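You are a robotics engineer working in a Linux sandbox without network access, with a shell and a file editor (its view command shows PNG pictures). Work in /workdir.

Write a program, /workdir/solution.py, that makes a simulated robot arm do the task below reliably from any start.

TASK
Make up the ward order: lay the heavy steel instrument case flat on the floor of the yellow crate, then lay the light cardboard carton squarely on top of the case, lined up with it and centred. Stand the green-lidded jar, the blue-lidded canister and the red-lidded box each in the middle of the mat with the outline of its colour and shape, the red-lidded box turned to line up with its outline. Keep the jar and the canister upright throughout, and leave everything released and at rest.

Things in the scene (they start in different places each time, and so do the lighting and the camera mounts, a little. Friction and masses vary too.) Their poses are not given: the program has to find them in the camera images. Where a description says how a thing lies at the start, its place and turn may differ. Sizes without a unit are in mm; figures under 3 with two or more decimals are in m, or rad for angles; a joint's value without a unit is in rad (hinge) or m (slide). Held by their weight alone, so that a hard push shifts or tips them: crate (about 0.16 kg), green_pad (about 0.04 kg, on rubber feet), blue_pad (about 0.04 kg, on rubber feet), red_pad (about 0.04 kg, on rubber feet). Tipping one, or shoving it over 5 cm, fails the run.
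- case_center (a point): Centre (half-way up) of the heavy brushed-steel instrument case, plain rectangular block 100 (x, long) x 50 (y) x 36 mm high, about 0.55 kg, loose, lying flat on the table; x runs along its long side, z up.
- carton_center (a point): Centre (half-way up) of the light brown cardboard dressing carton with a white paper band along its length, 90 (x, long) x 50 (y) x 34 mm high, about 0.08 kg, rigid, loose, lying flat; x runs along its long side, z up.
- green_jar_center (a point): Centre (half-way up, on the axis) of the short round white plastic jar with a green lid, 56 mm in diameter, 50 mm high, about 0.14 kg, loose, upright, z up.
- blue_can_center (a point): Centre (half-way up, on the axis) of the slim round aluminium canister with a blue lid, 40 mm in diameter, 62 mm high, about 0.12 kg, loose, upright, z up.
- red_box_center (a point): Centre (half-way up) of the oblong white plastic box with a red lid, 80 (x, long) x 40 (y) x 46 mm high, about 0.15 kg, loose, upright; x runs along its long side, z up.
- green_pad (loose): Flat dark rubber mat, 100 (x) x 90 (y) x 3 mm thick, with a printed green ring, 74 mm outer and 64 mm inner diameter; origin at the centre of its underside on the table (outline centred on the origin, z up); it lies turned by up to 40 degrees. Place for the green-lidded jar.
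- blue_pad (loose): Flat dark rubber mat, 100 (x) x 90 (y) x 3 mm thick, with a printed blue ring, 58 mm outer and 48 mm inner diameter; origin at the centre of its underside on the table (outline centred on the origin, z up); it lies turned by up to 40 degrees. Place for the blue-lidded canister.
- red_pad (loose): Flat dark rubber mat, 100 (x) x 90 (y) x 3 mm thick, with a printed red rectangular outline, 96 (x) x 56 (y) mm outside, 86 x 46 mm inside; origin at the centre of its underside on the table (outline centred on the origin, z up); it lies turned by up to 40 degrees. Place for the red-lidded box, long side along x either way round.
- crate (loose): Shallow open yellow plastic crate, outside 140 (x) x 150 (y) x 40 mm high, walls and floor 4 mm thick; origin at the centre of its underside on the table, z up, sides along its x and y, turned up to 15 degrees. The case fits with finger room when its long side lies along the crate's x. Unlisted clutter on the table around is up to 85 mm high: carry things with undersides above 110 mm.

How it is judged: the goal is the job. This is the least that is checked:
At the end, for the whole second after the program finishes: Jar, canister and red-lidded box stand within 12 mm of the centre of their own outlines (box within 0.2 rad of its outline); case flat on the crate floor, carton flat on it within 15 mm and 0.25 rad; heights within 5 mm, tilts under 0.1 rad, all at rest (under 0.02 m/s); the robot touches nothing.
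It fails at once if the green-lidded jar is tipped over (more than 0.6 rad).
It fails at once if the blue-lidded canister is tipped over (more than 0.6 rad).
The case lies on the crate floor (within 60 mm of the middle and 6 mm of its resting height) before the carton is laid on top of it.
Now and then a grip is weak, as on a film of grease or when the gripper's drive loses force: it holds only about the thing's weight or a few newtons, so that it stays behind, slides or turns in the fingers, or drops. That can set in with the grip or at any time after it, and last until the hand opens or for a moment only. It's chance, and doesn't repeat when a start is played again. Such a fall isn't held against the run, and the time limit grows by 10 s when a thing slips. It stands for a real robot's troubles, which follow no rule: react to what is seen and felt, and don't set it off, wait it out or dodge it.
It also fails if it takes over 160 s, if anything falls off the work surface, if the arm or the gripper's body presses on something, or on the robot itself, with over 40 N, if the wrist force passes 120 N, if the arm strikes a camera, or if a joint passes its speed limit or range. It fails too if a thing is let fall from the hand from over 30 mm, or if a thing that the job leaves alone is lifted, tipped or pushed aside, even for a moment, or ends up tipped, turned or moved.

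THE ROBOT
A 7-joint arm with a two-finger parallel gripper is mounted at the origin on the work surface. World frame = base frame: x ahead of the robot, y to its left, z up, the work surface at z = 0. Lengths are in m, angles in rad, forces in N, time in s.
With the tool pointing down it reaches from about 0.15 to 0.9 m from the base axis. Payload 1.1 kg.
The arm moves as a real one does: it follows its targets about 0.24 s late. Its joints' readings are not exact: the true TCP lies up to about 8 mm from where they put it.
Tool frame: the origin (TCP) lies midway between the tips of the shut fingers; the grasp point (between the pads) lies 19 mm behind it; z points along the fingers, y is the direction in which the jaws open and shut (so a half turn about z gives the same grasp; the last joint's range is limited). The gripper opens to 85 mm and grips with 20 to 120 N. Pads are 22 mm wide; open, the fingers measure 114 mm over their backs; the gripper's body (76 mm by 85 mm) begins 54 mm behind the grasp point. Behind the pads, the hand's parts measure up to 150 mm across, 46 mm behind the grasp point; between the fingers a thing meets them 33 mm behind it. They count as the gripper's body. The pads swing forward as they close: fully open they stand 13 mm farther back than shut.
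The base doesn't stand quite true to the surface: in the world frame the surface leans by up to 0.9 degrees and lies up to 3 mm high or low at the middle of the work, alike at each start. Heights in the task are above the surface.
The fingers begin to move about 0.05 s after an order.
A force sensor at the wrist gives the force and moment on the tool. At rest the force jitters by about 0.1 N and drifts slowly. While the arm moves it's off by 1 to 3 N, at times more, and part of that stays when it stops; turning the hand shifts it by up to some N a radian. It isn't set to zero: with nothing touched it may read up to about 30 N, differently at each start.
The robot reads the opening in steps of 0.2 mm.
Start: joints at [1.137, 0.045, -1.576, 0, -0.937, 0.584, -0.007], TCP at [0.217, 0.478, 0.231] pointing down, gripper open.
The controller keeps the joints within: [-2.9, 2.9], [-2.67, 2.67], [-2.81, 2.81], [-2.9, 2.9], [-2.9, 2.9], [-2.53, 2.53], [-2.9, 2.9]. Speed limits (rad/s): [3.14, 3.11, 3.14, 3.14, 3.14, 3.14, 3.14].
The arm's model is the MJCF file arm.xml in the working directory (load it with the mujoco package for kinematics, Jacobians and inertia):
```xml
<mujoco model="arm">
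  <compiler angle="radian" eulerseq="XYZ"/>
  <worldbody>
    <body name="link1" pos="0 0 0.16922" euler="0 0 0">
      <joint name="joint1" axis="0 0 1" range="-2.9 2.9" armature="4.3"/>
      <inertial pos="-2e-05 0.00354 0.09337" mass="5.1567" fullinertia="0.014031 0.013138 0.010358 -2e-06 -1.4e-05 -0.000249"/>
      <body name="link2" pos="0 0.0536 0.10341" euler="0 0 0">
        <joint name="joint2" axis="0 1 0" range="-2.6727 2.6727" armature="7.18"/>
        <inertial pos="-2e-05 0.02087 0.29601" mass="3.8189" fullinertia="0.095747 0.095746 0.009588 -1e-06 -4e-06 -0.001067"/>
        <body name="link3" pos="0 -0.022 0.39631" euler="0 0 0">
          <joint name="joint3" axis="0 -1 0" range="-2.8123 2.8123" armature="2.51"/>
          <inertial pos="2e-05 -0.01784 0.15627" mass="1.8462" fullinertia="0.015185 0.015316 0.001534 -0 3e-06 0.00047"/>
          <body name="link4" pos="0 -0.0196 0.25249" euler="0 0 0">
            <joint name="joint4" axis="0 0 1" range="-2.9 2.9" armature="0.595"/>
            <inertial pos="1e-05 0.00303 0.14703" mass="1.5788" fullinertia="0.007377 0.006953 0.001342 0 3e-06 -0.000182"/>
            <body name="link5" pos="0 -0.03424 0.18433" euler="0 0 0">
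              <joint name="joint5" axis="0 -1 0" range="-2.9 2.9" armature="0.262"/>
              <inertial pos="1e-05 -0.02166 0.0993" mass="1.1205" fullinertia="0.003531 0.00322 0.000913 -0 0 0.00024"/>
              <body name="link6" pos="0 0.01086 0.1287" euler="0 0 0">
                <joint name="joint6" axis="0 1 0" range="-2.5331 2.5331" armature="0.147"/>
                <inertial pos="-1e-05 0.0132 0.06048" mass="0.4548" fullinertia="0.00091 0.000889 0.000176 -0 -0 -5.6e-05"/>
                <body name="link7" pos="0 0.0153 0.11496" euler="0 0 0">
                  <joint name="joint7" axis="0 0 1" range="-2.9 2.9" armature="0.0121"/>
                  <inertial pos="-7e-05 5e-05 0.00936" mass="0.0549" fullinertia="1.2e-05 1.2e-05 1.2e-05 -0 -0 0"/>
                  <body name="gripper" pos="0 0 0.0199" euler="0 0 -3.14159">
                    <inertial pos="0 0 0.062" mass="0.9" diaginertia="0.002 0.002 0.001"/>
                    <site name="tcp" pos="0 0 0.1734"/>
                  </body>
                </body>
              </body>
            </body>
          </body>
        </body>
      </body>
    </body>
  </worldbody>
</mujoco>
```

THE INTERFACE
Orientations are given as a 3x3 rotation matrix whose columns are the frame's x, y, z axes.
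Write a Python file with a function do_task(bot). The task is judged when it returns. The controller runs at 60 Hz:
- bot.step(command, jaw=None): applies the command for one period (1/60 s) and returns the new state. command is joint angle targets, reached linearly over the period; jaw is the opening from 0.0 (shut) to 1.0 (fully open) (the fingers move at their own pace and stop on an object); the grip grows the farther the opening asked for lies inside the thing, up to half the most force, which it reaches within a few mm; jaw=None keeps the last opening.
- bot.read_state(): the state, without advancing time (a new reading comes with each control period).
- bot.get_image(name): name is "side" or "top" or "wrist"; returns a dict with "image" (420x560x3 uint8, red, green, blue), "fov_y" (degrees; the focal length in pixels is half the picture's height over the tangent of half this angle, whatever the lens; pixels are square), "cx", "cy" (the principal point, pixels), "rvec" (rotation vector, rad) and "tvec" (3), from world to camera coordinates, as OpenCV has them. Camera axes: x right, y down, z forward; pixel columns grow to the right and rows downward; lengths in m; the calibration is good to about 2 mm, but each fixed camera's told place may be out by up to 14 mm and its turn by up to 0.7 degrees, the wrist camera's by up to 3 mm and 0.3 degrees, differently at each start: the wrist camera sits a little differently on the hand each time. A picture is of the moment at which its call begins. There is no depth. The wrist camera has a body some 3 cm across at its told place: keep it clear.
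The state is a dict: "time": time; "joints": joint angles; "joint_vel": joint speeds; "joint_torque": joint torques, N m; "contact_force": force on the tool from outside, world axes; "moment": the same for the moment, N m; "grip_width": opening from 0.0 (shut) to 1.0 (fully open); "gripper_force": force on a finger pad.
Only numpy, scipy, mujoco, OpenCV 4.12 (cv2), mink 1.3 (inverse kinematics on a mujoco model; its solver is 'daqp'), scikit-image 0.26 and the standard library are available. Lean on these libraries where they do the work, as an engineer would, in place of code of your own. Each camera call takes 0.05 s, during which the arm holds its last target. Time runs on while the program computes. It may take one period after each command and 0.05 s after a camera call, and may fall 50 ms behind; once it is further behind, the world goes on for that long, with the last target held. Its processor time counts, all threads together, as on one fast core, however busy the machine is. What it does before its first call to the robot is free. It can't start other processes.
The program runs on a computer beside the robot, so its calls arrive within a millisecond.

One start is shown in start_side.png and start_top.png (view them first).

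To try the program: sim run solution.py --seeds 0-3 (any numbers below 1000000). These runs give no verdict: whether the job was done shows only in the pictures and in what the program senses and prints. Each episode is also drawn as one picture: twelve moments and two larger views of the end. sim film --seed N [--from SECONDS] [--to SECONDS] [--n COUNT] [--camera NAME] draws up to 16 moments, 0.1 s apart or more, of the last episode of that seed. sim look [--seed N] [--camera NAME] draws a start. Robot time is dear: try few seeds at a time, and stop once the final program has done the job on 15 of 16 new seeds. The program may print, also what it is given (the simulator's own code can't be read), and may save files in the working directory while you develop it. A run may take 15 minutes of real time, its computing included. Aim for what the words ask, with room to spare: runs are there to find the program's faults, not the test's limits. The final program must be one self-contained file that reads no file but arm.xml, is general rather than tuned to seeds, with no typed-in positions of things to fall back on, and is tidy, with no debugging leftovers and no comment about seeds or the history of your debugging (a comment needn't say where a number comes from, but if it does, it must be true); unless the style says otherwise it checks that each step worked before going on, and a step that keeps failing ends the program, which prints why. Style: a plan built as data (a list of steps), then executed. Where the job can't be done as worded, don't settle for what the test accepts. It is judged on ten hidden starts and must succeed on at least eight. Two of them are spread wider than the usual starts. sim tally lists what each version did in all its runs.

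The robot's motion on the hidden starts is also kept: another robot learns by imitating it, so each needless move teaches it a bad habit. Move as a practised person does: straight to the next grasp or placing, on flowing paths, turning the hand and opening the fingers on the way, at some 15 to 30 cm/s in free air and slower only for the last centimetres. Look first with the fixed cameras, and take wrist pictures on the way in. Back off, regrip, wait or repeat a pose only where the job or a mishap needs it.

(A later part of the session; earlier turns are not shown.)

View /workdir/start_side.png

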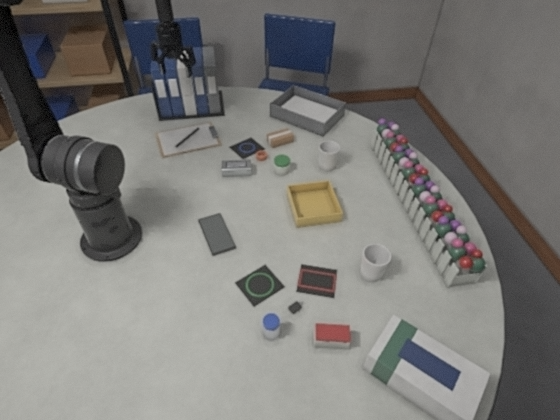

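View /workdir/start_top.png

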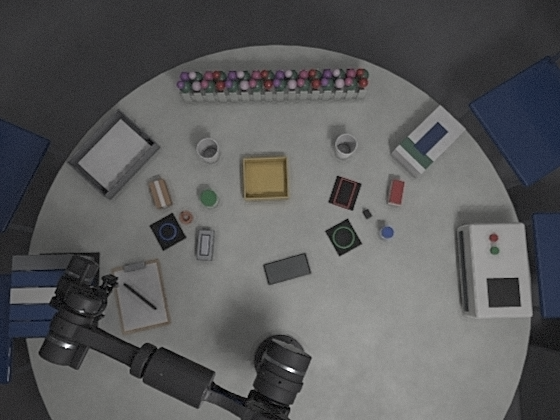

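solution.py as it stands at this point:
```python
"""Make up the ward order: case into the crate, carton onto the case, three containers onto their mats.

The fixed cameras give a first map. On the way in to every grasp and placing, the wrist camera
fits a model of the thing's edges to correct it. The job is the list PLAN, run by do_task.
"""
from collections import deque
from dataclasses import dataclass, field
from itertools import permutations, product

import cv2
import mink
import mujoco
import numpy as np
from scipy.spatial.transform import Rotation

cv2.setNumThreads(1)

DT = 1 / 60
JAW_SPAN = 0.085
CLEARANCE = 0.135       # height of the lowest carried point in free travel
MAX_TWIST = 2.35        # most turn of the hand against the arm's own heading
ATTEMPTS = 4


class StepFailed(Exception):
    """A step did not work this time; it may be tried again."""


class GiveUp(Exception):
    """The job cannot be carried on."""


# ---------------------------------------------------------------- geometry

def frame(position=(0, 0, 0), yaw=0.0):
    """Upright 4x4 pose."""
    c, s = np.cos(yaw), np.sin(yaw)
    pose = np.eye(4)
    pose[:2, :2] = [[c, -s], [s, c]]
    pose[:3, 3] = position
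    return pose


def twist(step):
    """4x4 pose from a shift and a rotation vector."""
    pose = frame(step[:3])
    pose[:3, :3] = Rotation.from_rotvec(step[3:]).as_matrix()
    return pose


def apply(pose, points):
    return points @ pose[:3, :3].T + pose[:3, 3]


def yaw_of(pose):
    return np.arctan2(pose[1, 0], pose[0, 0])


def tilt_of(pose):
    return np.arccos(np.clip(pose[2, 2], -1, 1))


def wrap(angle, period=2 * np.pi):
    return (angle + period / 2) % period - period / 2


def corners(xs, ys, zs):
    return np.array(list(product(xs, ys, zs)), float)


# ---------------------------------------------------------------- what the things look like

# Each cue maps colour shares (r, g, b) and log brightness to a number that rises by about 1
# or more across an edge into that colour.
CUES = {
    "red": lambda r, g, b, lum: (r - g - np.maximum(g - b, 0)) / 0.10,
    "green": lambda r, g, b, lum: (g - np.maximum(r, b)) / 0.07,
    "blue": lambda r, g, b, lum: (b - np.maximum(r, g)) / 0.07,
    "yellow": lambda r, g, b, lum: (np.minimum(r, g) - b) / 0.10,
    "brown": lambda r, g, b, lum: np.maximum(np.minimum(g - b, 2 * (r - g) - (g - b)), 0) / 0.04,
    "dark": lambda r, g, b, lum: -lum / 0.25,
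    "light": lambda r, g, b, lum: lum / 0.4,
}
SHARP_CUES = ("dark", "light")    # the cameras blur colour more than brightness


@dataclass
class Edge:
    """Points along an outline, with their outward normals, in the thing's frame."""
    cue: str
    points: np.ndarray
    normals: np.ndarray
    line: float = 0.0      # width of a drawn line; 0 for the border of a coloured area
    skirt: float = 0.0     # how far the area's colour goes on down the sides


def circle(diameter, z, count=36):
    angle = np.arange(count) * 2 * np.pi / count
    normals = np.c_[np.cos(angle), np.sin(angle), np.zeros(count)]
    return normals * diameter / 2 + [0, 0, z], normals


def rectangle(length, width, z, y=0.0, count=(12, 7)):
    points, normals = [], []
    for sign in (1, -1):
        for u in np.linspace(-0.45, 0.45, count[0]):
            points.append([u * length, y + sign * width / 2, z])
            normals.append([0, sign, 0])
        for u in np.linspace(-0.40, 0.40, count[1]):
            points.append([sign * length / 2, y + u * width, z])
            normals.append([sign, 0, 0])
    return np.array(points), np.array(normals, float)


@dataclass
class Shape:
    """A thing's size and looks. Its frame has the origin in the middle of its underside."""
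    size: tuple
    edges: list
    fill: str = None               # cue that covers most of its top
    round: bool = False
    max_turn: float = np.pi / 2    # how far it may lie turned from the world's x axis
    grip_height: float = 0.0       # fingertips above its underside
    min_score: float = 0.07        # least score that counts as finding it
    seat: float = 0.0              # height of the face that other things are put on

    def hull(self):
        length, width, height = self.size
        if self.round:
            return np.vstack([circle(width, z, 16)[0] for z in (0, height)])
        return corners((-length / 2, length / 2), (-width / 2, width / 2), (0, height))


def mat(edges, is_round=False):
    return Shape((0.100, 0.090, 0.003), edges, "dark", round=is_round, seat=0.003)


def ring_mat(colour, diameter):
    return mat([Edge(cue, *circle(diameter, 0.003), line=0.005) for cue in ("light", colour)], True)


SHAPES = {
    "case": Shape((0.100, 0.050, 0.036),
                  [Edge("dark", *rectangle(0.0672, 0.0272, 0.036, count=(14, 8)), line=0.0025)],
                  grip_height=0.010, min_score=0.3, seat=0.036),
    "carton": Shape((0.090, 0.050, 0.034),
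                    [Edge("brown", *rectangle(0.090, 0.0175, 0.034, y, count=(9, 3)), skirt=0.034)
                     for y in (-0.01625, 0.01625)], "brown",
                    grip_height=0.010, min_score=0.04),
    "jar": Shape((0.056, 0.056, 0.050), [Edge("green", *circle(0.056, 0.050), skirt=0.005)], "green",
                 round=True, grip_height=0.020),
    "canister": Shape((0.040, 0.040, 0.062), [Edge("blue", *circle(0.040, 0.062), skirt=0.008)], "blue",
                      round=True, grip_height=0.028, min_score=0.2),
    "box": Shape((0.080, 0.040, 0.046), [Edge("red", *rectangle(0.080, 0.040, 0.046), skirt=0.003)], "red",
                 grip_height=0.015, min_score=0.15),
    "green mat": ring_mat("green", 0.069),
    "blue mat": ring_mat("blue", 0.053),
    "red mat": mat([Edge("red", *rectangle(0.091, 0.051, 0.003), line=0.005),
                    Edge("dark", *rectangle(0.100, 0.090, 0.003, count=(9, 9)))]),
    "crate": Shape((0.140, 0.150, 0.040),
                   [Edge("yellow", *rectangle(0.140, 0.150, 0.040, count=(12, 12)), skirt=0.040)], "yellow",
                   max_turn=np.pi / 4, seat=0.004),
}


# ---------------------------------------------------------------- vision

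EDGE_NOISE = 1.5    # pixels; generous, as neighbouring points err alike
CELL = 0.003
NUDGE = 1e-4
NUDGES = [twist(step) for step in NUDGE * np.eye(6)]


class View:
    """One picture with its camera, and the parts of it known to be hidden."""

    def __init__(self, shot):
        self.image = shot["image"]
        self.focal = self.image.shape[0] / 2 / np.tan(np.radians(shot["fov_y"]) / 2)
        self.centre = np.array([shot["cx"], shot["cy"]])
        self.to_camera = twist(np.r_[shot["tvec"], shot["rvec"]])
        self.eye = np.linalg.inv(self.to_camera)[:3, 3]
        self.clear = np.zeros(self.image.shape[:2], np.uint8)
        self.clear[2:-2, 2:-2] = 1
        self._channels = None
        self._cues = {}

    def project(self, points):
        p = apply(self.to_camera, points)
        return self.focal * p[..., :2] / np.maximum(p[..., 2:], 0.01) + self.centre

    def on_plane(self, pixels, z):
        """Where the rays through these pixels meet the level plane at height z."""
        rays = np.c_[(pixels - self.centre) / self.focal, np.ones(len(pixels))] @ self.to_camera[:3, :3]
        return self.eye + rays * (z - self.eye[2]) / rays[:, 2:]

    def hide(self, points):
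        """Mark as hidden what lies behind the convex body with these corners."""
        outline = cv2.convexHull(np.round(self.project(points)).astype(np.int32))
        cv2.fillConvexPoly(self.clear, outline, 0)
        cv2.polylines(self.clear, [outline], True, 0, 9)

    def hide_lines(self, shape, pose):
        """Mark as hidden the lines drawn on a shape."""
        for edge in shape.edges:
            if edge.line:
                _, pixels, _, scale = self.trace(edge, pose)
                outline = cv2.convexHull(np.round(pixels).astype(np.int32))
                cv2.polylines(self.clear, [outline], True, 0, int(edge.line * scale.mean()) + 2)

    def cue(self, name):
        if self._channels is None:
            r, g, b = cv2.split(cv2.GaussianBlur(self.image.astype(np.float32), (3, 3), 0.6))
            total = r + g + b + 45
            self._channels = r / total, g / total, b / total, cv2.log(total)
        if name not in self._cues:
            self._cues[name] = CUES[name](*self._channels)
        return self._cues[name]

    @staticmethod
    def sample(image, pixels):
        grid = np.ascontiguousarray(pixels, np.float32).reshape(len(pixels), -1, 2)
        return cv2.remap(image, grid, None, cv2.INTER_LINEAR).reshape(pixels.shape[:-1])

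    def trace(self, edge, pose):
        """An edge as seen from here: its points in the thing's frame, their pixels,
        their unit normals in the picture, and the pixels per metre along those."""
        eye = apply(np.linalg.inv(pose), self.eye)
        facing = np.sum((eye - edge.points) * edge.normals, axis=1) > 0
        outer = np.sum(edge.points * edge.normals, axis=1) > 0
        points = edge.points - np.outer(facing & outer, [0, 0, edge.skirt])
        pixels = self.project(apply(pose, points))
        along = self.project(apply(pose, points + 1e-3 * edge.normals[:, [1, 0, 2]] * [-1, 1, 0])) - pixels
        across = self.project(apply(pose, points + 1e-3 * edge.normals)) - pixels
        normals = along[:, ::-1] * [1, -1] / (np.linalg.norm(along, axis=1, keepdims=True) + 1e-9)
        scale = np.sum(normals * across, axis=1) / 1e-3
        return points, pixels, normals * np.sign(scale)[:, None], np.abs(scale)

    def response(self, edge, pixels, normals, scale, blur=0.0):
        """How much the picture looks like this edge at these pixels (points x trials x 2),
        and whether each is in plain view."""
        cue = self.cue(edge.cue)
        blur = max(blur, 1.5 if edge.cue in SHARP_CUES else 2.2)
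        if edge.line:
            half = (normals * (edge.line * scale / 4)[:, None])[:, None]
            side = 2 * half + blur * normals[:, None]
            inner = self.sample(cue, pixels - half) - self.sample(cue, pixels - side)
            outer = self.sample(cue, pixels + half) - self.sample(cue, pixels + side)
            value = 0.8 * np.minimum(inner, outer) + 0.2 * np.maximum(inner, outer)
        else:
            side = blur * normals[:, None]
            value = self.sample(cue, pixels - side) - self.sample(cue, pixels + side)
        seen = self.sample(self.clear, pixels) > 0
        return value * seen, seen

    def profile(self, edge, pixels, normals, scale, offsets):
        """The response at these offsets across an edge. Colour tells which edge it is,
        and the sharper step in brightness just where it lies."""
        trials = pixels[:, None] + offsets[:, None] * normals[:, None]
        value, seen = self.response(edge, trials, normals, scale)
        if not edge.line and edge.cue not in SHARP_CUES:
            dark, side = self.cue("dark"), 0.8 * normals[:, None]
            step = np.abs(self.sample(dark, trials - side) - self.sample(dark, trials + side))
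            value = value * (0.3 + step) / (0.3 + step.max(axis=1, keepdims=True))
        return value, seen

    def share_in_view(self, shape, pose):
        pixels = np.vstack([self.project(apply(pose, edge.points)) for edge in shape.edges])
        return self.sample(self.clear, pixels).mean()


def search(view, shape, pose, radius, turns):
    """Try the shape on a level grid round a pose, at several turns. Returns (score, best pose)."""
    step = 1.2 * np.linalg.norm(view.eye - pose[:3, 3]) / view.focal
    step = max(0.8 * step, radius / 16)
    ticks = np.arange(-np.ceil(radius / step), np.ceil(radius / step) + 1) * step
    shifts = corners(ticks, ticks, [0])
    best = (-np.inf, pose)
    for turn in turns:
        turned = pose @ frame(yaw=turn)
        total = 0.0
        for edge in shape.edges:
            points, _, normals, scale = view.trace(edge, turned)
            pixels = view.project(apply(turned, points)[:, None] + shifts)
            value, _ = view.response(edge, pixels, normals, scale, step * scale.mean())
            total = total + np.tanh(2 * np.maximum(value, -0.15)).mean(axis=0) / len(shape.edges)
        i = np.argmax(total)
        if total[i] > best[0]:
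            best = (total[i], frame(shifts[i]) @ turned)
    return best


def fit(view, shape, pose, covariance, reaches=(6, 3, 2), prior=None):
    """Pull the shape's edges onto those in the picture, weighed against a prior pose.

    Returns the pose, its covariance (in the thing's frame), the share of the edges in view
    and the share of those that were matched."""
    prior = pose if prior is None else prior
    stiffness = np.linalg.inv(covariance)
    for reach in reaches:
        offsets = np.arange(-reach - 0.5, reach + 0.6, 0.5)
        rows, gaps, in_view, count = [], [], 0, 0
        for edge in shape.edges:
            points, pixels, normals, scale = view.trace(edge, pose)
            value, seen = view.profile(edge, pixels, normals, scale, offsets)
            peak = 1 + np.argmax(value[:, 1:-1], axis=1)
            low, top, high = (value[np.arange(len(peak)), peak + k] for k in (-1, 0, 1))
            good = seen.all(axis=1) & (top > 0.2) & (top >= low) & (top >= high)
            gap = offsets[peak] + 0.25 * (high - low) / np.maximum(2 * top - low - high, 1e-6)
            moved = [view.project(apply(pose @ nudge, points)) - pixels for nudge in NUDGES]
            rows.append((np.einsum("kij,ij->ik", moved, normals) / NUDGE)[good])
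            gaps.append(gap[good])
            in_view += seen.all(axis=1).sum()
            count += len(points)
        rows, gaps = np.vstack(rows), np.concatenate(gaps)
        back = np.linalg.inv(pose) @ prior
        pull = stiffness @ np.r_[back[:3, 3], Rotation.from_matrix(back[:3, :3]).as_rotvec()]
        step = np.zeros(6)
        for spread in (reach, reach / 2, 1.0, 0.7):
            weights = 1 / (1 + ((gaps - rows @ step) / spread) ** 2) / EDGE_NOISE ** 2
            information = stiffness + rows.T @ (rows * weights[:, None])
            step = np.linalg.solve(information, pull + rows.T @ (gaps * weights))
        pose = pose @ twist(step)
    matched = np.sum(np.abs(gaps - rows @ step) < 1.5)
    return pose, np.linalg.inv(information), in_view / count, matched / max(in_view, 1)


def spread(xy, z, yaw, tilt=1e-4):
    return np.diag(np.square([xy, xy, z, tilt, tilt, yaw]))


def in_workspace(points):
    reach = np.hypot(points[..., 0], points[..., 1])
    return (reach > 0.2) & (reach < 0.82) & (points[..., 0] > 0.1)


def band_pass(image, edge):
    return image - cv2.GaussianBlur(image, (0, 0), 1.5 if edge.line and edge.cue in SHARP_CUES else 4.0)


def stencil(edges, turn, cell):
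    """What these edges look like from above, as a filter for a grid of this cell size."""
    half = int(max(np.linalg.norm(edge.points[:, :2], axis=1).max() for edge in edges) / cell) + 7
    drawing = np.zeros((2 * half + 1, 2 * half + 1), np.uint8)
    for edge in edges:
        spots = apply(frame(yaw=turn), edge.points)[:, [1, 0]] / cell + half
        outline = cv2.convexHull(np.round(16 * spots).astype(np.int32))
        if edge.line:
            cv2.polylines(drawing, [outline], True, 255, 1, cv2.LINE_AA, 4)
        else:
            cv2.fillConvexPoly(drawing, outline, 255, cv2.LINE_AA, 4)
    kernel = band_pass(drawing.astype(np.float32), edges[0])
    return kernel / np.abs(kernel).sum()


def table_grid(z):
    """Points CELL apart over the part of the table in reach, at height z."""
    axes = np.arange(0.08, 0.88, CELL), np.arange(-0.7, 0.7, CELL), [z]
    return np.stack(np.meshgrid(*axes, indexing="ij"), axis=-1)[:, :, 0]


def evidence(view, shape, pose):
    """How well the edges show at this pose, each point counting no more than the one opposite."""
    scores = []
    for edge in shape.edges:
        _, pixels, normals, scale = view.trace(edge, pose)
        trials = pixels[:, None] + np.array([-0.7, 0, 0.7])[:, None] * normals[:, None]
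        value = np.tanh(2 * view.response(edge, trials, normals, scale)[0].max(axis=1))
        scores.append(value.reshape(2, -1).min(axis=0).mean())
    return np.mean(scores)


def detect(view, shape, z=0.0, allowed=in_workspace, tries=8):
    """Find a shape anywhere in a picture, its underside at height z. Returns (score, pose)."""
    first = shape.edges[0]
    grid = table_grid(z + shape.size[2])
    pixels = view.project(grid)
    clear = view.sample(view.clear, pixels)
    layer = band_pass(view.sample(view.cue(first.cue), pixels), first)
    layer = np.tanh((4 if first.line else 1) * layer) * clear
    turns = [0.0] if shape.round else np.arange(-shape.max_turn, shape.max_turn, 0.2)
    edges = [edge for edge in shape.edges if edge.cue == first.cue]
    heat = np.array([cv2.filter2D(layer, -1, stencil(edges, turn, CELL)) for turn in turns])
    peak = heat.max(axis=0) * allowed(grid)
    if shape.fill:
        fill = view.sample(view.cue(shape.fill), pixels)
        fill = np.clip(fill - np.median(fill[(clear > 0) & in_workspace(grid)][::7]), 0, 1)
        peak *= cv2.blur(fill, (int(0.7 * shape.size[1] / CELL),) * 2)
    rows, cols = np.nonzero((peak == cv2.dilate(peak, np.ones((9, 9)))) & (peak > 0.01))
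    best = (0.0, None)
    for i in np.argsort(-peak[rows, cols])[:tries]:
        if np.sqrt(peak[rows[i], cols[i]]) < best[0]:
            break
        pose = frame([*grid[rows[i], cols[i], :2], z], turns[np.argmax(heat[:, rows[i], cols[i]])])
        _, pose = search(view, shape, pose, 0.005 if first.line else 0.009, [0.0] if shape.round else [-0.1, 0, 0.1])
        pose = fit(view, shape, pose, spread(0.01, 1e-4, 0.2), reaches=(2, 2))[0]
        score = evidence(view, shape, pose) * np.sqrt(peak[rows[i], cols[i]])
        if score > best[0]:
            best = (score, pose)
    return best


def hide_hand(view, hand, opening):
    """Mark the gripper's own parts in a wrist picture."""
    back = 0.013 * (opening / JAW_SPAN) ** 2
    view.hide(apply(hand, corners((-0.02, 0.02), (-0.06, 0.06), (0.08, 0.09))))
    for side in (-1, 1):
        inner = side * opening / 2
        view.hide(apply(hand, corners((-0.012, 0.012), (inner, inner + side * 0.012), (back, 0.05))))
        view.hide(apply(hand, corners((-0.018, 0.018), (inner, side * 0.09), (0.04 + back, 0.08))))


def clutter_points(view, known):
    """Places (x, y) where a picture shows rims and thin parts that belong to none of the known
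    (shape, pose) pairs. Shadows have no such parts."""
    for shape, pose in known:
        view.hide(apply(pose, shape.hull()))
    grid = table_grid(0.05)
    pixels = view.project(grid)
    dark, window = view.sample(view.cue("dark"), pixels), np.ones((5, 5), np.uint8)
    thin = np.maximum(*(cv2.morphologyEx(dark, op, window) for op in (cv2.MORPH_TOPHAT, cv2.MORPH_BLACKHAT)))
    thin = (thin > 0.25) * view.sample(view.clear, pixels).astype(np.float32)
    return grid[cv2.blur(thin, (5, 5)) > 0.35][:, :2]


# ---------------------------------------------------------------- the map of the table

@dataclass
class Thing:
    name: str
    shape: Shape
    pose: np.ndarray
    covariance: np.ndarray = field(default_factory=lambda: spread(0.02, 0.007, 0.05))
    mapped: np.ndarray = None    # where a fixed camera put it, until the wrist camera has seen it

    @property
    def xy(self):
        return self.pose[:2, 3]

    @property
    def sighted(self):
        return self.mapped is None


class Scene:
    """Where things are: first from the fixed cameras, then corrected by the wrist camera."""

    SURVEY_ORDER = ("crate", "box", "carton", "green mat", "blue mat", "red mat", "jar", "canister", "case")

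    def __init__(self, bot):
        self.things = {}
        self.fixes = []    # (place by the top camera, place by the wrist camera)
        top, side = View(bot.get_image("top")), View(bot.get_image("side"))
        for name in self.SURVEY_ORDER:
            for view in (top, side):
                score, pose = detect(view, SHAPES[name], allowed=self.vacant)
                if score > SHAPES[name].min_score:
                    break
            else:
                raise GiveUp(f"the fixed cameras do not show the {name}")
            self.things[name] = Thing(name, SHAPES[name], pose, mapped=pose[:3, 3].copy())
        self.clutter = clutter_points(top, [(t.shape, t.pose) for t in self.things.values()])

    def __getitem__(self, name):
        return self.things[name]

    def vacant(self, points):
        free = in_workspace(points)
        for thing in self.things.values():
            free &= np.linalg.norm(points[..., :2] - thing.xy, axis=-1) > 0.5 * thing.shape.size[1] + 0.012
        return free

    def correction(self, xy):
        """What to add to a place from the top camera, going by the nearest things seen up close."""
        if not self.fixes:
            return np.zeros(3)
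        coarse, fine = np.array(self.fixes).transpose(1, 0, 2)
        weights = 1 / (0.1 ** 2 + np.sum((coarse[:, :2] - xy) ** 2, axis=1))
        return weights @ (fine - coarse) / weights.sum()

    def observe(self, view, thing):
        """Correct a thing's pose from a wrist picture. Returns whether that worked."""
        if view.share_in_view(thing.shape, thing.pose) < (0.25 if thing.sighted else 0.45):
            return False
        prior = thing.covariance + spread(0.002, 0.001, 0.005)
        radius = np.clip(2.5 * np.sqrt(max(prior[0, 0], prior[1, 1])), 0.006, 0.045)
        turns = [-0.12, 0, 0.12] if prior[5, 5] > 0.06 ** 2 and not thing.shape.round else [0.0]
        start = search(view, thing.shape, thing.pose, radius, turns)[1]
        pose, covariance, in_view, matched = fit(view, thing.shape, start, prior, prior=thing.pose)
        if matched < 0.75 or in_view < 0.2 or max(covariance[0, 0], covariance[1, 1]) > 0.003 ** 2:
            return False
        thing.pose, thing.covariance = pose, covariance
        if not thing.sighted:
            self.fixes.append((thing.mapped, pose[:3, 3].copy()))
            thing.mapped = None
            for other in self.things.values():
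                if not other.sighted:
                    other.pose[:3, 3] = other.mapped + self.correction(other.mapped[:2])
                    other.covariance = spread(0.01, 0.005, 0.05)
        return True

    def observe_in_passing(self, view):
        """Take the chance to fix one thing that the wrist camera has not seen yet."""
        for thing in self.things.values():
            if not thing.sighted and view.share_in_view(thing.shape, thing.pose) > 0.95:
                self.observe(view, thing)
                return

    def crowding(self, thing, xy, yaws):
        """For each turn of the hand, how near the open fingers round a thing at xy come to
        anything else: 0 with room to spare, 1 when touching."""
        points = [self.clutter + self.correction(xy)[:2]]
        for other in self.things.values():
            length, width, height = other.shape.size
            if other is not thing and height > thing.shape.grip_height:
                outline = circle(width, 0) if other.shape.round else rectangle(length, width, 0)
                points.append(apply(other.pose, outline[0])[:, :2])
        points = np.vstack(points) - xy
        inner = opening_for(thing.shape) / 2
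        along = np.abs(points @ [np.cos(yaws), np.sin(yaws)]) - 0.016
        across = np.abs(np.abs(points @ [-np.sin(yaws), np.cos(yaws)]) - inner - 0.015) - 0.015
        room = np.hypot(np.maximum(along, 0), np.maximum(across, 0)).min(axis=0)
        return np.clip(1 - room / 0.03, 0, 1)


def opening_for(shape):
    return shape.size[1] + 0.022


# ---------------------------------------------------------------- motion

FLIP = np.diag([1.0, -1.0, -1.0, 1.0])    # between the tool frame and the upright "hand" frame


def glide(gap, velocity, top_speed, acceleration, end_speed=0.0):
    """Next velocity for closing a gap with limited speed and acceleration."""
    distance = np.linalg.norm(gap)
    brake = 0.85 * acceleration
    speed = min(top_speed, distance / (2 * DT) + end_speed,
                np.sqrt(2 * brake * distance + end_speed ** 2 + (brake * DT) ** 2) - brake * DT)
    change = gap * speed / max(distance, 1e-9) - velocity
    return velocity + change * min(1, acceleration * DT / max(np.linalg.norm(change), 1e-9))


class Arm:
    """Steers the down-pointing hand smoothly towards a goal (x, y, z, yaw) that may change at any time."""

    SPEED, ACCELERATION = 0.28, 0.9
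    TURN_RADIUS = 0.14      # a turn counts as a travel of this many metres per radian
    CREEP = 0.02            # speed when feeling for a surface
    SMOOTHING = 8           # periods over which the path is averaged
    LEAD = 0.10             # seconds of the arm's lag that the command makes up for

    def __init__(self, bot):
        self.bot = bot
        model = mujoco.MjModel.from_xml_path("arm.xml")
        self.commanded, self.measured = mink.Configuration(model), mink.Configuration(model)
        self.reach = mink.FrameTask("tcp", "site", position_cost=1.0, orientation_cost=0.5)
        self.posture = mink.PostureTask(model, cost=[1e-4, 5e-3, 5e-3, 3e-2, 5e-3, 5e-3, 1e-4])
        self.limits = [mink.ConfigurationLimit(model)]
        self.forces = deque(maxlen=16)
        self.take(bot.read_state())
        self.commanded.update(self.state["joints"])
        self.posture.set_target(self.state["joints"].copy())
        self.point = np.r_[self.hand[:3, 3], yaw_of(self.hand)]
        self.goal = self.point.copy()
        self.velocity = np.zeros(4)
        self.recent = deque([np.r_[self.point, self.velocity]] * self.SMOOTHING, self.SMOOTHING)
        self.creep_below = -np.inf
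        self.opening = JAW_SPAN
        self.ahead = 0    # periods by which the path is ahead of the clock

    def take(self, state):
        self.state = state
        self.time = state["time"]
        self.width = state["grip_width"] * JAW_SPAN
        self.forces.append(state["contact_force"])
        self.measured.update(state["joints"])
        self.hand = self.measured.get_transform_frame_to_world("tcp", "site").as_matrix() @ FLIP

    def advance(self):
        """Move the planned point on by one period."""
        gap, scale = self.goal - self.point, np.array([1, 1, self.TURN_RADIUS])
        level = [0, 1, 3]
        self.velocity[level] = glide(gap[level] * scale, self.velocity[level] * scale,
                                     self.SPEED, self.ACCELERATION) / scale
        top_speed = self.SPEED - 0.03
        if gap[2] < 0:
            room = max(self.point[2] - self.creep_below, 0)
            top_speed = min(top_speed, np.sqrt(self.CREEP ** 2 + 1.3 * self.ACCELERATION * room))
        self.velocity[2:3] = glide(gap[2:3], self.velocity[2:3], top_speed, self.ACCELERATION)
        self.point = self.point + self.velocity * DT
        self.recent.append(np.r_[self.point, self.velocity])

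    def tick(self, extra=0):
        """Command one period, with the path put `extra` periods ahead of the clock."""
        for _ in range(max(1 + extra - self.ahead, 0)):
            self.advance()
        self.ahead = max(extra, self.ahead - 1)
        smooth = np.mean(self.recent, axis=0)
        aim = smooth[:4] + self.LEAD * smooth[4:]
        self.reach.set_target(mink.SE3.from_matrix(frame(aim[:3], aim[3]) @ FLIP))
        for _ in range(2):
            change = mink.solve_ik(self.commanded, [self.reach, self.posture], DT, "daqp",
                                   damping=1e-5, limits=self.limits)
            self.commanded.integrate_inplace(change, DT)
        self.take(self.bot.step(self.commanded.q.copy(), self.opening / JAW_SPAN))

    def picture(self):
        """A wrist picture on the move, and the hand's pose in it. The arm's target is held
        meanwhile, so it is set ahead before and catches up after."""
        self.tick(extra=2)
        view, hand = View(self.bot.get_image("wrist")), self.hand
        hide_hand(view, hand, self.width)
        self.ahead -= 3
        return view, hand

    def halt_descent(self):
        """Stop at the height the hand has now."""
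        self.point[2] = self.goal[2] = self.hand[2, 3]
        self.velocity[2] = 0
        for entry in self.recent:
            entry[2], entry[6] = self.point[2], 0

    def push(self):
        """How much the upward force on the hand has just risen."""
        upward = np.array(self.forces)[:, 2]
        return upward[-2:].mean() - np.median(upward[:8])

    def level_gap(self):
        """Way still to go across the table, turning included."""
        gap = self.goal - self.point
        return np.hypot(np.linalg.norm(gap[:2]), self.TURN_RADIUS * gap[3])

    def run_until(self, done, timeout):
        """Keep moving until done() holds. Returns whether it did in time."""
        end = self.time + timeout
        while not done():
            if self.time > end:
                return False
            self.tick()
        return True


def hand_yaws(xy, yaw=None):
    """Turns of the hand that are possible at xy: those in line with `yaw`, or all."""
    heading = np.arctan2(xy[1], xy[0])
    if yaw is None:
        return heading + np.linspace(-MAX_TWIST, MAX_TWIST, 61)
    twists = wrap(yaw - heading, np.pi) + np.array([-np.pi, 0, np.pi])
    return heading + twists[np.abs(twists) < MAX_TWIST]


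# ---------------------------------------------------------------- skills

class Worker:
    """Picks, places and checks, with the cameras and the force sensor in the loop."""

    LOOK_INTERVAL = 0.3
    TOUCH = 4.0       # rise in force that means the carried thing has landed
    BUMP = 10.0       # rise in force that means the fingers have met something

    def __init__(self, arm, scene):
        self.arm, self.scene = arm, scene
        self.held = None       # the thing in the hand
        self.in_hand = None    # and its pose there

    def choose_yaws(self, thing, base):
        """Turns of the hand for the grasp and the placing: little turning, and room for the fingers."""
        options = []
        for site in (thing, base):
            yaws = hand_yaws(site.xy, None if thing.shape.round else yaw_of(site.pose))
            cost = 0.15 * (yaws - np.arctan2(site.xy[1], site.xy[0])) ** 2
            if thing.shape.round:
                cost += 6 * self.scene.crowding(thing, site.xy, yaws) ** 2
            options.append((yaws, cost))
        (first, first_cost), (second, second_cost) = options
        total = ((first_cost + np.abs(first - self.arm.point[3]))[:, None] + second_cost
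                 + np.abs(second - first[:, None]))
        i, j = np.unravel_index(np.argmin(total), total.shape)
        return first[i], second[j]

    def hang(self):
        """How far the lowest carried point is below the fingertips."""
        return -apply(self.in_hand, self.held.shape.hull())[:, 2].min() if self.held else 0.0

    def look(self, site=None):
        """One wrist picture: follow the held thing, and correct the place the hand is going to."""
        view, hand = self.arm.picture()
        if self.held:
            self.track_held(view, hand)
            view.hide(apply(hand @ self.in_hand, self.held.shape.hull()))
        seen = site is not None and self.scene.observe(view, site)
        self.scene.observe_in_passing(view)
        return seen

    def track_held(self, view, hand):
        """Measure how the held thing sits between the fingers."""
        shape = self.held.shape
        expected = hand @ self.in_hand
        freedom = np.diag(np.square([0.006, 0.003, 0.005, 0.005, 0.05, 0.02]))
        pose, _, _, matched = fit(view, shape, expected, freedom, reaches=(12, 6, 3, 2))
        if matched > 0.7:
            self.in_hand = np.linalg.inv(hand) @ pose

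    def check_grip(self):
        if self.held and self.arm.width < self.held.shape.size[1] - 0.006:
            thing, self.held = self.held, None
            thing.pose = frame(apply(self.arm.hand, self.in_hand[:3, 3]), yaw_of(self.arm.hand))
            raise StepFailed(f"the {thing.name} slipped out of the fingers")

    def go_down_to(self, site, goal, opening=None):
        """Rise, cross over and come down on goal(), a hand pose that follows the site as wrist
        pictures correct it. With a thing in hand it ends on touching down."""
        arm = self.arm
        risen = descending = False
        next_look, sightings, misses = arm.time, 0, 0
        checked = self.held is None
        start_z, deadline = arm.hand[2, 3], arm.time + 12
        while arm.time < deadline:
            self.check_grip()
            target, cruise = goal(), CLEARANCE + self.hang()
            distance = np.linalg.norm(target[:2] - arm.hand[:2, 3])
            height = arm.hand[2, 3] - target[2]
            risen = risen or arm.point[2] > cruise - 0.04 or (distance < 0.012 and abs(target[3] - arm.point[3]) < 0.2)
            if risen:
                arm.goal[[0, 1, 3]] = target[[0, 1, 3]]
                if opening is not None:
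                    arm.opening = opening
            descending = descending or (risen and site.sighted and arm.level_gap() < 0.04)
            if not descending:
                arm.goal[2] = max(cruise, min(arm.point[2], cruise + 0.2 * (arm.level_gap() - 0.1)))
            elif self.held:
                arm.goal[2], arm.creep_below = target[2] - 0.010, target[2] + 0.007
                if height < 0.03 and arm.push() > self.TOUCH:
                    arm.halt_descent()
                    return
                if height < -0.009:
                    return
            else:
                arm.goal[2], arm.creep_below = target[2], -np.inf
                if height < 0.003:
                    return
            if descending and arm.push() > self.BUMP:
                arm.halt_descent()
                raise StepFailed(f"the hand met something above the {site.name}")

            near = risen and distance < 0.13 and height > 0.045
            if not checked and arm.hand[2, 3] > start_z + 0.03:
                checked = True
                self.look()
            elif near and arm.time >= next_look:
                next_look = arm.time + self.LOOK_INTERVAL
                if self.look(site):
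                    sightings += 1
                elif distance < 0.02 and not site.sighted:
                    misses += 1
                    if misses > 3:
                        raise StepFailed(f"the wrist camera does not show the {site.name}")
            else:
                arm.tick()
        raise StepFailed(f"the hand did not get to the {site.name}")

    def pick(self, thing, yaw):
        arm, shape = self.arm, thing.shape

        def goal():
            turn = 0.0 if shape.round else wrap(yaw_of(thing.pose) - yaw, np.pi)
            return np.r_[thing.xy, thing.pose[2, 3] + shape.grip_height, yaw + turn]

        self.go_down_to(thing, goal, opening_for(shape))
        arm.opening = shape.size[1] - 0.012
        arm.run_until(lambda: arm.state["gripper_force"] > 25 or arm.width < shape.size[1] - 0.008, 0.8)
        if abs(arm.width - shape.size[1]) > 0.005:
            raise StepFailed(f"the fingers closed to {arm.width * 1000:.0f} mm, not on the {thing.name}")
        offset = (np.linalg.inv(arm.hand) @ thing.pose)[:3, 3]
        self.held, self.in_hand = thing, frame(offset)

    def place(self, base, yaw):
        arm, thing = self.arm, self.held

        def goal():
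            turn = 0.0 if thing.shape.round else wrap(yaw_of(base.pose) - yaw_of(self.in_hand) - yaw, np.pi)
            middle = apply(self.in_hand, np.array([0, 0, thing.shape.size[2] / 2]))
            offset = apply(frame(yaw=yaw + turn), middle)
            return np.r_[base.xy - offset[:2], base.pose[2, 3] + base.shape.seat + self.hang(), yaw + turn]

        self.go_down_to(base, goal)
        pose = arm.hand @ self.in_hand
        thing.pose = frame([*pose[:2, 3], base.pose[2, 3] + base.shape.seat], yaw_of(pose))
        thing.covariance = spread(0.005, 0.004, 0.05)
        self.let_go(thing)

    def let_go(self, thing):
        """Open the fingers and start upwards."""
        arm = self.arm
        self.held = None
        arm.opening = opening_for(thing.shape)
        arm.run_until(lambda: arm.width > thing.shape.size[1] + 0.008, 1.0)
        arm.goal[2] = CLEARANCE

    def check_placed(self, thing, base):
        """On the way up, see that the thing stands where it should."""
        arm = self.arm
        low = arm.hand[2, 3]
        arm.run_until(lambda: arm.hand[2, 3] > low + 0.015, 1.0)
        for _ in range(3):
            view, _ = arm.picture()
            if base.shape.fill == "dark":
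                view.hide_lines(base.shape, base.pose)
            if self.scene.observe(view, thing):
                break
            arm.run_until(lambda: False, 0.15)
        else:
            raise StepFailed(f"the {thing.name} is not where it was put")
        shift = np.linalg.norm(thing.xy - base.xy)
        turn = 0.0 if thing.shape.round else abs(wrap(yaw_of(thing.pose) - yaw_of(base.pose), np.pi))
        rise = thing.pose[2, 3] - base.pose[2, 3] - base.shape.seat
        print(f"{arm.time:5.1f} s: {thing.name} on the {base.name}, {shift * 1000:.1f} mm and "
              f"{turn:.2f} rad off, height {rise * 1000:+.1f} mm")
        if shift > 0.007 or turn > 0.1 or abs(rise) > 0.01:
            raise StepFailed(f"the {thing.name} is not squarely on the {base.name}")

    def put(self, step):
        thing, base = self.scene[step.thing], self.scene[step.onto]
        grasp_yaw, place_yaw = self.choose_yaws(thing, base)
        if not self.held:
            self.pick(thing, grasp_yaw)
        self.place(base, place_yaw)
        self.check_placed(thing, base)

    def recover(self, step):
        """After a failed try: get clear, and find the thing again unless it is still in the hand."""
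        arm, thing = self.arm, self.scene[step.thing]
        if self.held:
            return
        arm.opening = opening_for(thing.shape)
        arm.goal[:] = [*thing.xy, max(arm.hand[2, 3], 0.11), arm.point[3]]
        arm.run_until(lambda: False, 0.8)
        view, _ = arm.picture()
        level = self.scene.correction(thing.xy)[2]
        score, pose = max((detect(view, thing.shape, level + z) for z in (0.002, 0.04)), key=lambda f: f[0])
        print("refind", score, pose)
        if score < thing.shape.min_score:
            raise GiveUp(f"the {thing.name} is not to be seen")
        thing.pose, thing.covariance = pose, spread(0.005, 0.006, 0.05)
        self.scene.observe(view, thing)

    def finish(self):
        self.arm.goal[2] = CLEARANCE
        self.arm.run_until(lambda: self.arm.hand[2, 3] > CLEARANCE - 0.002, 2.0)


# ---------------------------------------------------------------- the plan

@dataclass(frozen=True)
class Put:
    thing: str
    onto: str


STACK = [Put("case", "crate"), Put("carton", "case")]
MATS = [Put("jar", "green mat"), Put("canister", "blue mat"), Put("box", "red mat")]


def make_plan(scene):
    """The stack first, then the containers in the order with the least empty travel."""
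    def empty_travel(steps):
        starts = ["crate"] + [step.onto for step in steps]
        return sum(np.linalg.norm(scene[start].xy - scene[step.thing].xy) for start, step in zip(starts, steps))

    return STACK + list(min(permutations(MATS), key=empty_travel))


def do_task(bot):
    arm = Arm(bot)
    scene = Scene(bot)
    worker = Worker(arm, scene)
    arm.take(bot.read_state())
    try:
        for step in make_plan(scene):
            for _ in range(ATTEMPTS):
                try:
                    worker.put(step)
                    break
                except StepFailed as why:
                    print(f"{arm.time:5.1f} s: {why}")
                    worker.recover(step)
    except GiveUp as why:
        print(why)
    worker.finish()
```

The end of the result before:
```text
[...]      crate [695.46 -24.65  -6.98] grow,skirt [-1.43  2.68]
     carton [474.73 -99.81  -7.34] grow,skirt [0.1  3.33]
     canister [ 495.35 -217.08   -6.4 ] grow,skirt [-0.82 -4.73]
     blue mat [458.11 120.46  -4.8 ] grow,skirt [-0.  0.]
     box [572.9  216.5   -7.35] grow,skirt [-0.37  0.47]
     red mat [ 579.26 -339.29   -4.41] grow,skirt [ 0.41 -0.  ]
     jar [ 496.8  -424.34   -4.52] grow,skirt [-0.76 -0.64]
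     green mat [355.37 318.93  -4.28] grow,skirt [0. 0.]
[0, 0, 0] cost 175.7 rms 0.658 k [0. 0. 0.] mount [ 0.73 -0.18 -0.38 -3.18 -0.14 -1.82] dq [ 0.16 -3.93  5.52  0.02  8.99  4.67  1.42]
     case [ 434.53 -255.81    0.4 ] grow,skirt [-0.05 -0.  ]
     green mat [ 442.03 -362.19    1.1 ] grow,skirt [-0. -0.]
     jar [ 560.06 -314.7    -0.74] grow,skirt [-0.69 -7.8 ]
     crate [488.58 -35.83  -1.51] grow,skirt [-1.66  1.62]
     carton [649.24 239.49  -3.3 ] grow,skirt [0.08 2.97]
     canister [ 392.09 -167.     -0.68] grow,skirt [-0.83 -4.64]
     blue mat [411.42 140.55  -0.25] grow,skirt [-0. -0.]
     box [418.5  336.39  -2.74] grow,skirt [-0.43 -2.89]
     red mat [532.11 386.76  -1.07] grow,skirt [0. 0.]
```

```bash
cd /workdir; cat > sig.py <<'E'
import sys,pickle,numpy as np,mujoco
m=mujoco.MjModel.from_xml_path('arm.xml');d=mujoco.MjData(m)
log,ims,ev=pickle.load(open(sys.argv[1],'rb'));a,b=map(float,sys.argv[2:4]);k=int(sys.argv[4]) if len(sys.argv)>4 else 1
for c,j,s in log[::k]:
    if a<=s['time']<=b:
        d.qpos[:]=s['joints'];mujoco.mj_kinematics(m,d);p=d.site_xpos[0]*1e3
        print('%.2f xyz %.0f %.0f %.1f jaw %.0f w %.1f gf %.1f Fz %.1f'%(s['time'],*p,j*85,s['grip_width']*85,s['gripper_force'],s['contact_force'][2]-log[0][2]['contact_force'][2]))
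E
python sig.py data/run_277716184500.pkl 3.2 3.8; echo; python sig.py data/run_277716184500.pkl 12.4 12.9;echo; python sig.py data/run_263968775847.pkl 21.3 22.2
cat > t_held.py <<'E'
import sys,pickle,glob
src=open('solution.py').read()
exec(src)
np.set_printoptions(precision=1,suppress=True,linewidth=170)
def variant(luma,dims):
    global SHAPES
    s=src
    if not luma: s=s.replace('if not edge.line and edge.cue not in SHARP_CUES:','if False:')
    for a,b in dims: s=s.replace(a,b)
    g={'__name__':'__main__'};exec(s,g);return g
D0=[('circle(0.056, 0.050)','circle(0.0545, 0.050)'),('circle(0.040, 0.062)','circle(0.0386, 0.062)'),('rectangle(0.080, 0.040,','rectangle(0.079, 0.039,'),('skirt=0.034','skirt=0.031')]
for luma,dims in ((0,D0),(1,D0),(1,D0+[('skirt=0.005','skirt=0.008')])):
    g=variant(luma,dims);R={}
    for f in sorted(glob.glob('data/run_*')):
        log,ims,ev=pickle.load(open(f,'rb'))
        for e in ev:
            if e[0]=='held':
                n,im,st=ims[e[1]];S=g['SHAPES'][e[2]]
                if st['gripper_force']<40: continue
                v=g['View'](im);H=e[6];hide_hand(v,H,st['grip_width']*.085)
                p,_,vis,mt=g['fit'](v,S,H@frame([0,0,-S.grip_height]),np.diag(np.square([0.006, 0.003, 0.01, 0.005, 0.15, 0.02])),reaches=(12,6,3,2))
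                q=np.linalg.inv(H)@p;R.setdefault(e[2],{}).setdefault(f,[]).append([q[0,3]*1e3,(q[2,3]+S.grip_height)*1e3,np.degrees(q[0,2]),mt*100])
    print(luma,len(dims))
    for n,r in R.items():
        a=np.vstack(list(r.values()));w=np.vstack([np.array(x)-np.mean(x,0) for x in r.values()]);print('  ',n,'mean',a.mean(0),'sd',a.std(0),'within',w.std(0),'min',a.min(0),'max',a.max(0))
E
OPENBLAS_NUM_THREADS=1 python t_held.py
```

```text
3.20 xyz 447 422 2.7 jaw 38 w 68.5 gf 0.0 Fz -0.1
3.22 xyz 447 422 2.6 jaw 38 w 66.2 gf 0.0 Fz -0.1
3.23 xyz 447 422 2.6 jaw 38 w 63.9 gf 0.0 Fz 0.0
3.25 xyz 447 422 2.6 jaw 38 w 61.5 gf 0.0 Fz 0.1
3.27 xyz 447 422 2.6 jaw 38 w 59.2 gf 0.0 Fz 0.2
3.28 xyz 447 422 2.6 jaw 38 w 56.6 gf 0.0 Fz 0.2
3.30 xyz 448 422 2.6 jaw 38 w 54.3 gf 0.0 Fz 0.1
3.32 xyz 448 422 2.6 jaw 38 w 51.7 gf 0.2 Fz 0.5
3.33 xyz 448 423 2.8 jaw 38 w 49.4 gf 26.7 Fz 31.9
3.35 xyz 448 423 3.0 jaw 38 w 48.7 gf 64.5 Fz 15.0
3.37 xyz 448 423 3.0 jaw 38 w 48.7 gf 65.7 Fz 24.6
3.38 xyz 448 423 3.0 jaw 38 w 48.7 gf 66.5 Fz 29.8
3.40 xyz 448 423 3.0 jaw 38 w 48.7 gf 65.9 Fz 25.0
3.42 xyz 448 423 3.0 jaw 38 w 48.7 gf 66.1 Fz 26.8
3.43 xyz 448 423 3.0 jaw 38 w 48.7 gf 66.1 Fz 27.0
3.45 xyz 448 423 3.0 jaw 38 w 48.7 gf 66.1 Fz 26.5
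3.47 xyz 448 423 3.0 jaw 38 w 48.7 gf 66.1 Fz 26.8
3.48 xyz 448 423 3.0 jaw 38 w 48.7 gf 66.1 Fz 26.7
3.50 xyz 448 423 3.0 jaw 38 w 48.7 gf 66.0 Fz 24.7
3.52 xyz 448 423 2.8 jaw 38 w 48.7 gf 64.6 Fz 6.6
3.53 xyz 448 423 2.8 jaw 38 w 48.7 gf 63.7 Fz -0.6
3.55 xyz 448 423 2.8 jaw 38 w 48.7 gf 63.7 Fz -0.3
3.57 xyz 448 423 2.9 jaw 38 w 48.7 gf 63.4 Fz -3.3
3.58 xyz 448 423 3.2 jaw 38 w 49.1 gf 34.4 Fz -4.1
3.60 xyz 447 422 3.7 jaw 38 w 49.1 gf 33.1 Fz -3.5
3.62 xyz 447 422 4.5 jaw 38 w 49.4 gf 27.0 Fz -3.3
3.63 xyz 446 422 5.5 jaw 38 w 49.4 gf 26.1 Fz -3.5
3.65 xyz 446 421 6.8 jaw 38 w 49.4 gf 25.0 Fz -3.8
3.67 xyz 445 420 8.6 jaw 38 w 49.4 gf 23.5 Fz -3.4
3.68 xyz 444 420 10.7 jaw 38 w 49.4 gf 21.9 Fz -3.1
3.70 xyz 444 419 13.3 jaw 38 w 49.4 gf 19.9 Fz -3.1
3.72 xyz 444 419 16.2 jaw 38 w 49.4 gf 17.7 Fz -2.7
3.73 xyz 444 419 19.5 jaw 38 w 49.4 gf 15.2 Fz -2.7
3.75 xyz 444 419 23.1 jaw 38 w 49.4 gf 11.6 Fz -1.8
3.77 xyz 444 419 27.0 jaw 38 w 48.9 gf 2.4 Fz -0.6
3.78 xyz 444 420 31.2 jaw 38 w 46.3 gf 0.0 Fz -0.2
3.80 xyz 444 420 35.5 jaw 38 w 43.7 gf 0.0 Fz 0.3

12.41 xyz 504 -291 -1.3 jaw 38 w 49.4 gf 22.9 Fz 29.6
12.43 xyz 505 -291 -0.9 jaw 38 w 48.7 gf 61.7 Fz 4.8
12.44 xyz 505 -291 -1.0 jaw 38 w 48.7 gf 62.9 Fz 19.0
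12.46 xyz 505 -291 -1.0 jaw 38 w 48.7 gf 63.4 Fz 23.2
12.47 xyz 505 -291 -1.0 jaw 38 w 48.7 gf 63.3 Fz 20.7
12.49 xyz 505 -291 -1.0 jaw 38 w 48.7 gf 63.3 Fz 21.9
12.51 xyz 505 -291 -1.0 jaw 38 w 48.7 gf 63.3 Fz 22.0
12.53 xyz 505 -291 -1.0 jaw 38 w 48.7 gf 63.3 Fz 21.8
12.54 xyz 505 -291 -1.0 jaw 38 w 48.7 gf 63.3 Fz 21.9
12.56 xyz 505 -291 -1.0 jaw 38 w 48.7 gf 63.3 Fz 21.9
12.57 xyz 505 -291 -1.0 jaw 38 w 48.7 gf 63.3 Fz 21.9
12.59 xyz 505 -291 -1.0 jaw 38 w 48.7 gf 63.3 Fz 21.7
12.61 xyz 505 -291 -1.1 jaw 38 w 48.7 gf 62.3 Fz 5.2
12.62 xyz 505 -291 -1.2 jaw 38 w 48.7 gf 62.4 Fz 1.3
12.64 xyz 505 -291 -1.1 jaw 38 w 48.7 gf 62.2 Fz -0.8
12.66 xyz 505 -291 -0.9 jaw 38 w 48.7 gf 62.2 Fz -1.2
12.68 xyz 505 -291 -0.6 jaw 38 w 48.9 gf 48.0 Fz -0.9
12.69 xyz 504 -291 0.0 jaw 38 w 49.4 gf 26.2 Fz -1.0
12.71 xyz 504 -290 0.8 jaw 38 w 49.6 gf 14.2 Fz -1.1
12.72 xyz 503 -290 1.9 jaw 38 w 49.6 gf 8.5 Fz -1.2
12.74 xyz 502 -289 3.3 jaw 38 w 49.6 gf 4.9 Fz -1.4
12.76 xyz 501 -289 5.2 jaw 38 w 49.8 gf 3.2 Fz -1.2
12.78 xyz 501 -288 7.4 jaw 38 w 49.8 gf 2.7 Fz -1.6
12.79 xyz 500 -288 10.0 jaw 38 w 49.8 gf 2.3 Fz -1.2
12.81 xyz 500 -288 13.0 jaw 38 w 49.8 gf 1.9 Fz -0.7
12.82 xyz 500 -288 16.3 jaw 38 w 49.8 gf 1.6 Fz -0.8
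12.84 xyz 501 -288 19.9 jaw 38 w 49.8 gf 1.3 Fz -0.9
12.86 xyz 501 -289 23.8 jaw 38 w 49.8 gf 0.7 Fz -0.6
12.88 xyz 501 -289 27.9 jaw 38 w 49.4 gf 0.0 Fz -0.0
12.89 xyz 502 -289 32.2 jaw 38 w 47.5 gf 0.0 Fz -0.7

21.30 xyz 387 -165 32.1 jaw 62 w 62.0 gf 0.0 Fz -0.9
21.32 xyz 387 -165 31.0 jaw 62 w 62.0 gf 0.0 Fz -1.1
21.33 xyz 387 -165 30.0 jaw 62 w 62.0 gf 0.0 Fz -1.2
21.35 xyz 387 -165 29.2 jaw 62 w 62.0 gf 0.0 Fz -0.9
21.37 xyz 387 -165 28.6 jaw 62 w 62.0 gf 0.0 Fz -0.6
21.38 xyz 387 -165 28.0 jaw 62 w 62.0 gf 0.0 Fz -0.5
21.40 xyz 387 -165 27.7 jaw 28 w 62.0 gf 0.0 Fz -0.1
21.42 xyz 387 -165 27.4 jaw 28 w 62.0 gf 0.0 Fz -0.2
21.43 xyz 387 -165 27.2 jaw 28 w 62.0 gf 0.0 Fz -0.3
21.45 xyz 387 -165 27.0 jaw 28 w 60.6 gf 0.0 Fz -0.2
21.47 xyz 387 -165 26.9 jaw 28 w 58.5 gf 0.0 Fz -0.3
21.48 xyz 387 -165 26.8 jaw 28 w 56.1 gf 0.0 Fz -0.4
21.50 xyz 387 -165 26.8 jaw 28 w 53.8 gf 0.0 Fz -0.1
21.52 xyz 387 -165 26.7 jaw 28 w 51.5 gf 0.0 Fz -0.2
21.53 xyz 388 -165 26.7 jaw 28 w 48.9 gf 0.0 Fz -0.2
21.55 xyz 388 -165 26.6 jaw 28 w 46.3 gf 0.0 Fz -0.2
21.57 xyz 388 -165 26.6 jaw 28 w 44.0 gf 0.0 Fz -0.1
21.58 xyz 388 -165 26.6 jaw 28 w 41.4 gf 0.3 Fz 1.7
21.60 xyz 388 -165 26.6 jaw 28 w 39.1 gf 23.7 Fz 20.1
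21.62 xyz 388 -165 26.8 jaw 28 w 38.4 gf 60.2 Fz 16.4
21.63 xyz 388 -165 26.7 jaw 28 w 38.4 gf 61.0 Fz 24.2
21.65 xyz 388 -165 26.7 jaw 28 w 38.4 gf 60.8 Fz 23.7
21.67 xyz 388 -165 26.7 jaw 28 w 38.4 gf 60.8 Fz 23.5
21.68 xyz 388 -165 26.7 jaw 28 w 38.4 gf 60.8 Fz 24.0
21.70 xyz 388 -165 26.7 jaw 28 w 38.4 gf 60.8 Fz 23.6
21.72 xyz 388 -165 26.7 jaw 28 w 38.4 gf 60.8 Fz 23.9
21.73 xyz 388 -165 26.7 jaw 28 w 38.4 gf 60.8 Fz 23.7
21.75 xyz 388 -165 26.7 jaw 28 w 38.4 gf 60.8 Fz 23.8
21.77 xyz 388 -165 26.7 jaw 28 w 38.4 gf 60.8 Fz 23.9
21.78 xyz 388 -165 26.7 jaw 28 w 38.4 gf 60.8 Fz 23.5
21.80 xyz 388 -165 26.8 jaw 28 w 38.4 gf 60.5 Fz 19.3
21.82 xyz 388 -165 26.7 jaw 28 w 38.4 gf 61.3 Fz 3.0
21.83 xyz 388 -165 26.8 jaw 28 w 38.4 gf 60.8 Fz -1.7
21.85 xyz 388 -165 27.1 jaw 28 w 38.4 gf 60.8 Fz -1.6
21.87 xyz 387 -165 27.4 jaw 28 w 38.4 gf 60.8 Fz -2.2
21.88 xyz 387 -165 28.0 jaw 28 w 39.1 gf 31.1 Fz -2.4
21.90 xyz 386 -165 28.9 jaw 28 w 39.1 gf 22.4 Fz -3.2
21.92 xyz 385 -164 30.1 jaw 28 w 39.3 gf 15.8 Fz -3.0
21.93 xyz 384 -164 31.7 jaw 28 w 39.3 gf 15.0 Fz -2.5
21.95 xyz 384 -164 33.7 jaw 28 w 39.3 gf 13.3 Fz -2.6
21.97 xyz 383 -163 36.1 jaw 28 w 39.3 gf 13.0 Fz -2.8
21.98 xyz 383 -163 38.8 jaw 28 w 39.3 gf 12.5 Fz -3.0
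22.00 xyz 383 -163 41.9 jaw 28 w 39.3 gf 11.8 Fz -3.3
22.02 xyz 384 -164 45.3 jaw 28 w 39.3 gf 10.8 Fz -2.8
22.03 xyz 384 -164 48.9 jaw 28 w 39.3 gf 9.6 Fz -2.8
22.05 xyz 384 -164 52.8 jaw 28 w 39.3 gf 8.1 Fz -2.7
22.07 xyz 385 -164 56.9 jaw 28 w 39.3 gf 5.8 Fz -2.1
22.08 xyz 386 -164 61.0 jaw 28 w 39.3 gf 2.7 Fz -1.0
22.15 xyz 387 -165 78.3 jaw 28 w 29.2 gf 0.0 Fz -1.0
22.17 xyz 388 -165 82.7 jaw 62 w 28.3 gf 0.0 Fz -1.1
22.18 xyz 388 -165 87.1 jaw 62 w 28.1 gf 0.0 Fz 0.1
22.20 xyz 388 -166 91.3 jaw 62 w 28.1 gf 0.0 Fz -0.5
0 4
   case mean [-0.2 -0.8  0.8 99.7] sd [0.7 1.  0.5 0.9] within [0.3 0.4 0.4 0.7] min [-1.5 -2.8 -0.5 96.9] max [  1.2   0.7   1.9 100. ]
   carton mean [ 0.5 -2.9 -2.4 99.2] sd [0.5 1.1 0.9 2.2] within [0.3 0.4 0.6 1.7] min [-0.5 -4.7 -3.7 91.7] max [  1.2  -1.2  -0.5 100. ]
   canister mean [ 0.   1.6  1.  81.6] sd [ 0.5  2.2  1.9 24.1] within [ 0.3  1.1  0.8 15.6] min [-0.5 -2.3 -2.8 20. ] max [  0.9   4.8   3.1 100. ]
   box mean [-0.1 -0.8  0.1 96.3] sd [0.6 1.8 0.4 7.5] within [0.3 0.8 0.4 6.3] min [-0.8 -3.5 -0.7 72.7] max [  1.2   3.5   0.9 100. ]
   jar mean [ 0.2 -1.   0.5 89.1] sd [ 1.   2.1  2.8 14.3] within [ 0.4  0.8  1.3 12.9] min [-1.7 -3.3 -3.5 28.6] max [  1.7   3.4   3.8 100. ]
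1 4
   case mean [-0.2 -0.8  0.8 99.7] sd [0.7 1.  0.5 0.9] within [0.3 0.4 0.4 0.7] min [-1.5 -2.8 -0.5 96.9] max [  1.2   0.7   1.9 100. ]
   carton mean [ 1.  -4.7 -4.8 93.2] sd [0.4 1.6 0.9 5.4] within [0.2 0.7 0.8 3.6] min [ 0.2 -7.8 -6.6 83.3] max [  1.7  -2.5  -3.  100. ]
   canister mean [ 0.5  2.7  3.2 94.7] sd [ 0.5  2.9  0.5 13.1] within [ 0.1  1.   0.3 11.6] min [-0.2 -2.1  2.6 45.5] max [  1.3   6.2   4.3 100. ]
   box mean [ 0.3 -0.2  0.4 99.3] sd [0.5 1.7 0.5 2.4] within [0.3 1.  0.3 2.2] min [-0.7 -3.  -0.6 90.9] max [  1.3   3.7   1.1 100. ]
   jar mean [ 0.  -0.3  2.4 93.5] sd [ 0.7  1.9  2.5 11.6] within [0.3 0.8 1.5 9.8] min [-1.  -2.5 -3.4 46.2] max [  1.5   3.7   4.4 100. ]
1 5
   case mean [-0.2 -0.8  0.8 99.7] sd [0.7 1.  0.5 0.9] within [0.3 0.4 0.4 0.7] min [-1.5 -2.8 -0.5 96.9] max [  1.2   0.7   1.9 100. ]
   carton mean [ 1.  -4.7 -4.8 93.2] sd [0.4 1.6 0.9 5.4] within [0.2 0.7 0.8 3.6] min [ 0.2 -7.8 -6.6 83.3] max [  1.7  -2.5  -3.  100. ]
   canister mean [ 0.5  2.7  3.2 94.7] sd [ 0.5  2.9  0.5 13.1] within [ 0.1  1.   0.3 11.6] min [-0.2 -2.1  2.6 45.5] max [  1.3   6.2   4.3 100. ]
   box mean [ 0.3 -0.2  0.4 99.3] sd [0.5 1.7 0.5 2.4] within [0.3 1.  0.3 2.2] min [-0.7 -3.  -0.6 90.9] max [  1.3   3.7   1.1 100. ]
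   jar mean [ 0.1 -0.8  1.1 90.6] sd [ 0.9  1.8  2.7 16.8] within [ 0.6  0.9  1.9 12.9] min [-1.4 -3.3 -5.6 38.5] max [  2.    2.5   4.8 100. ]
```

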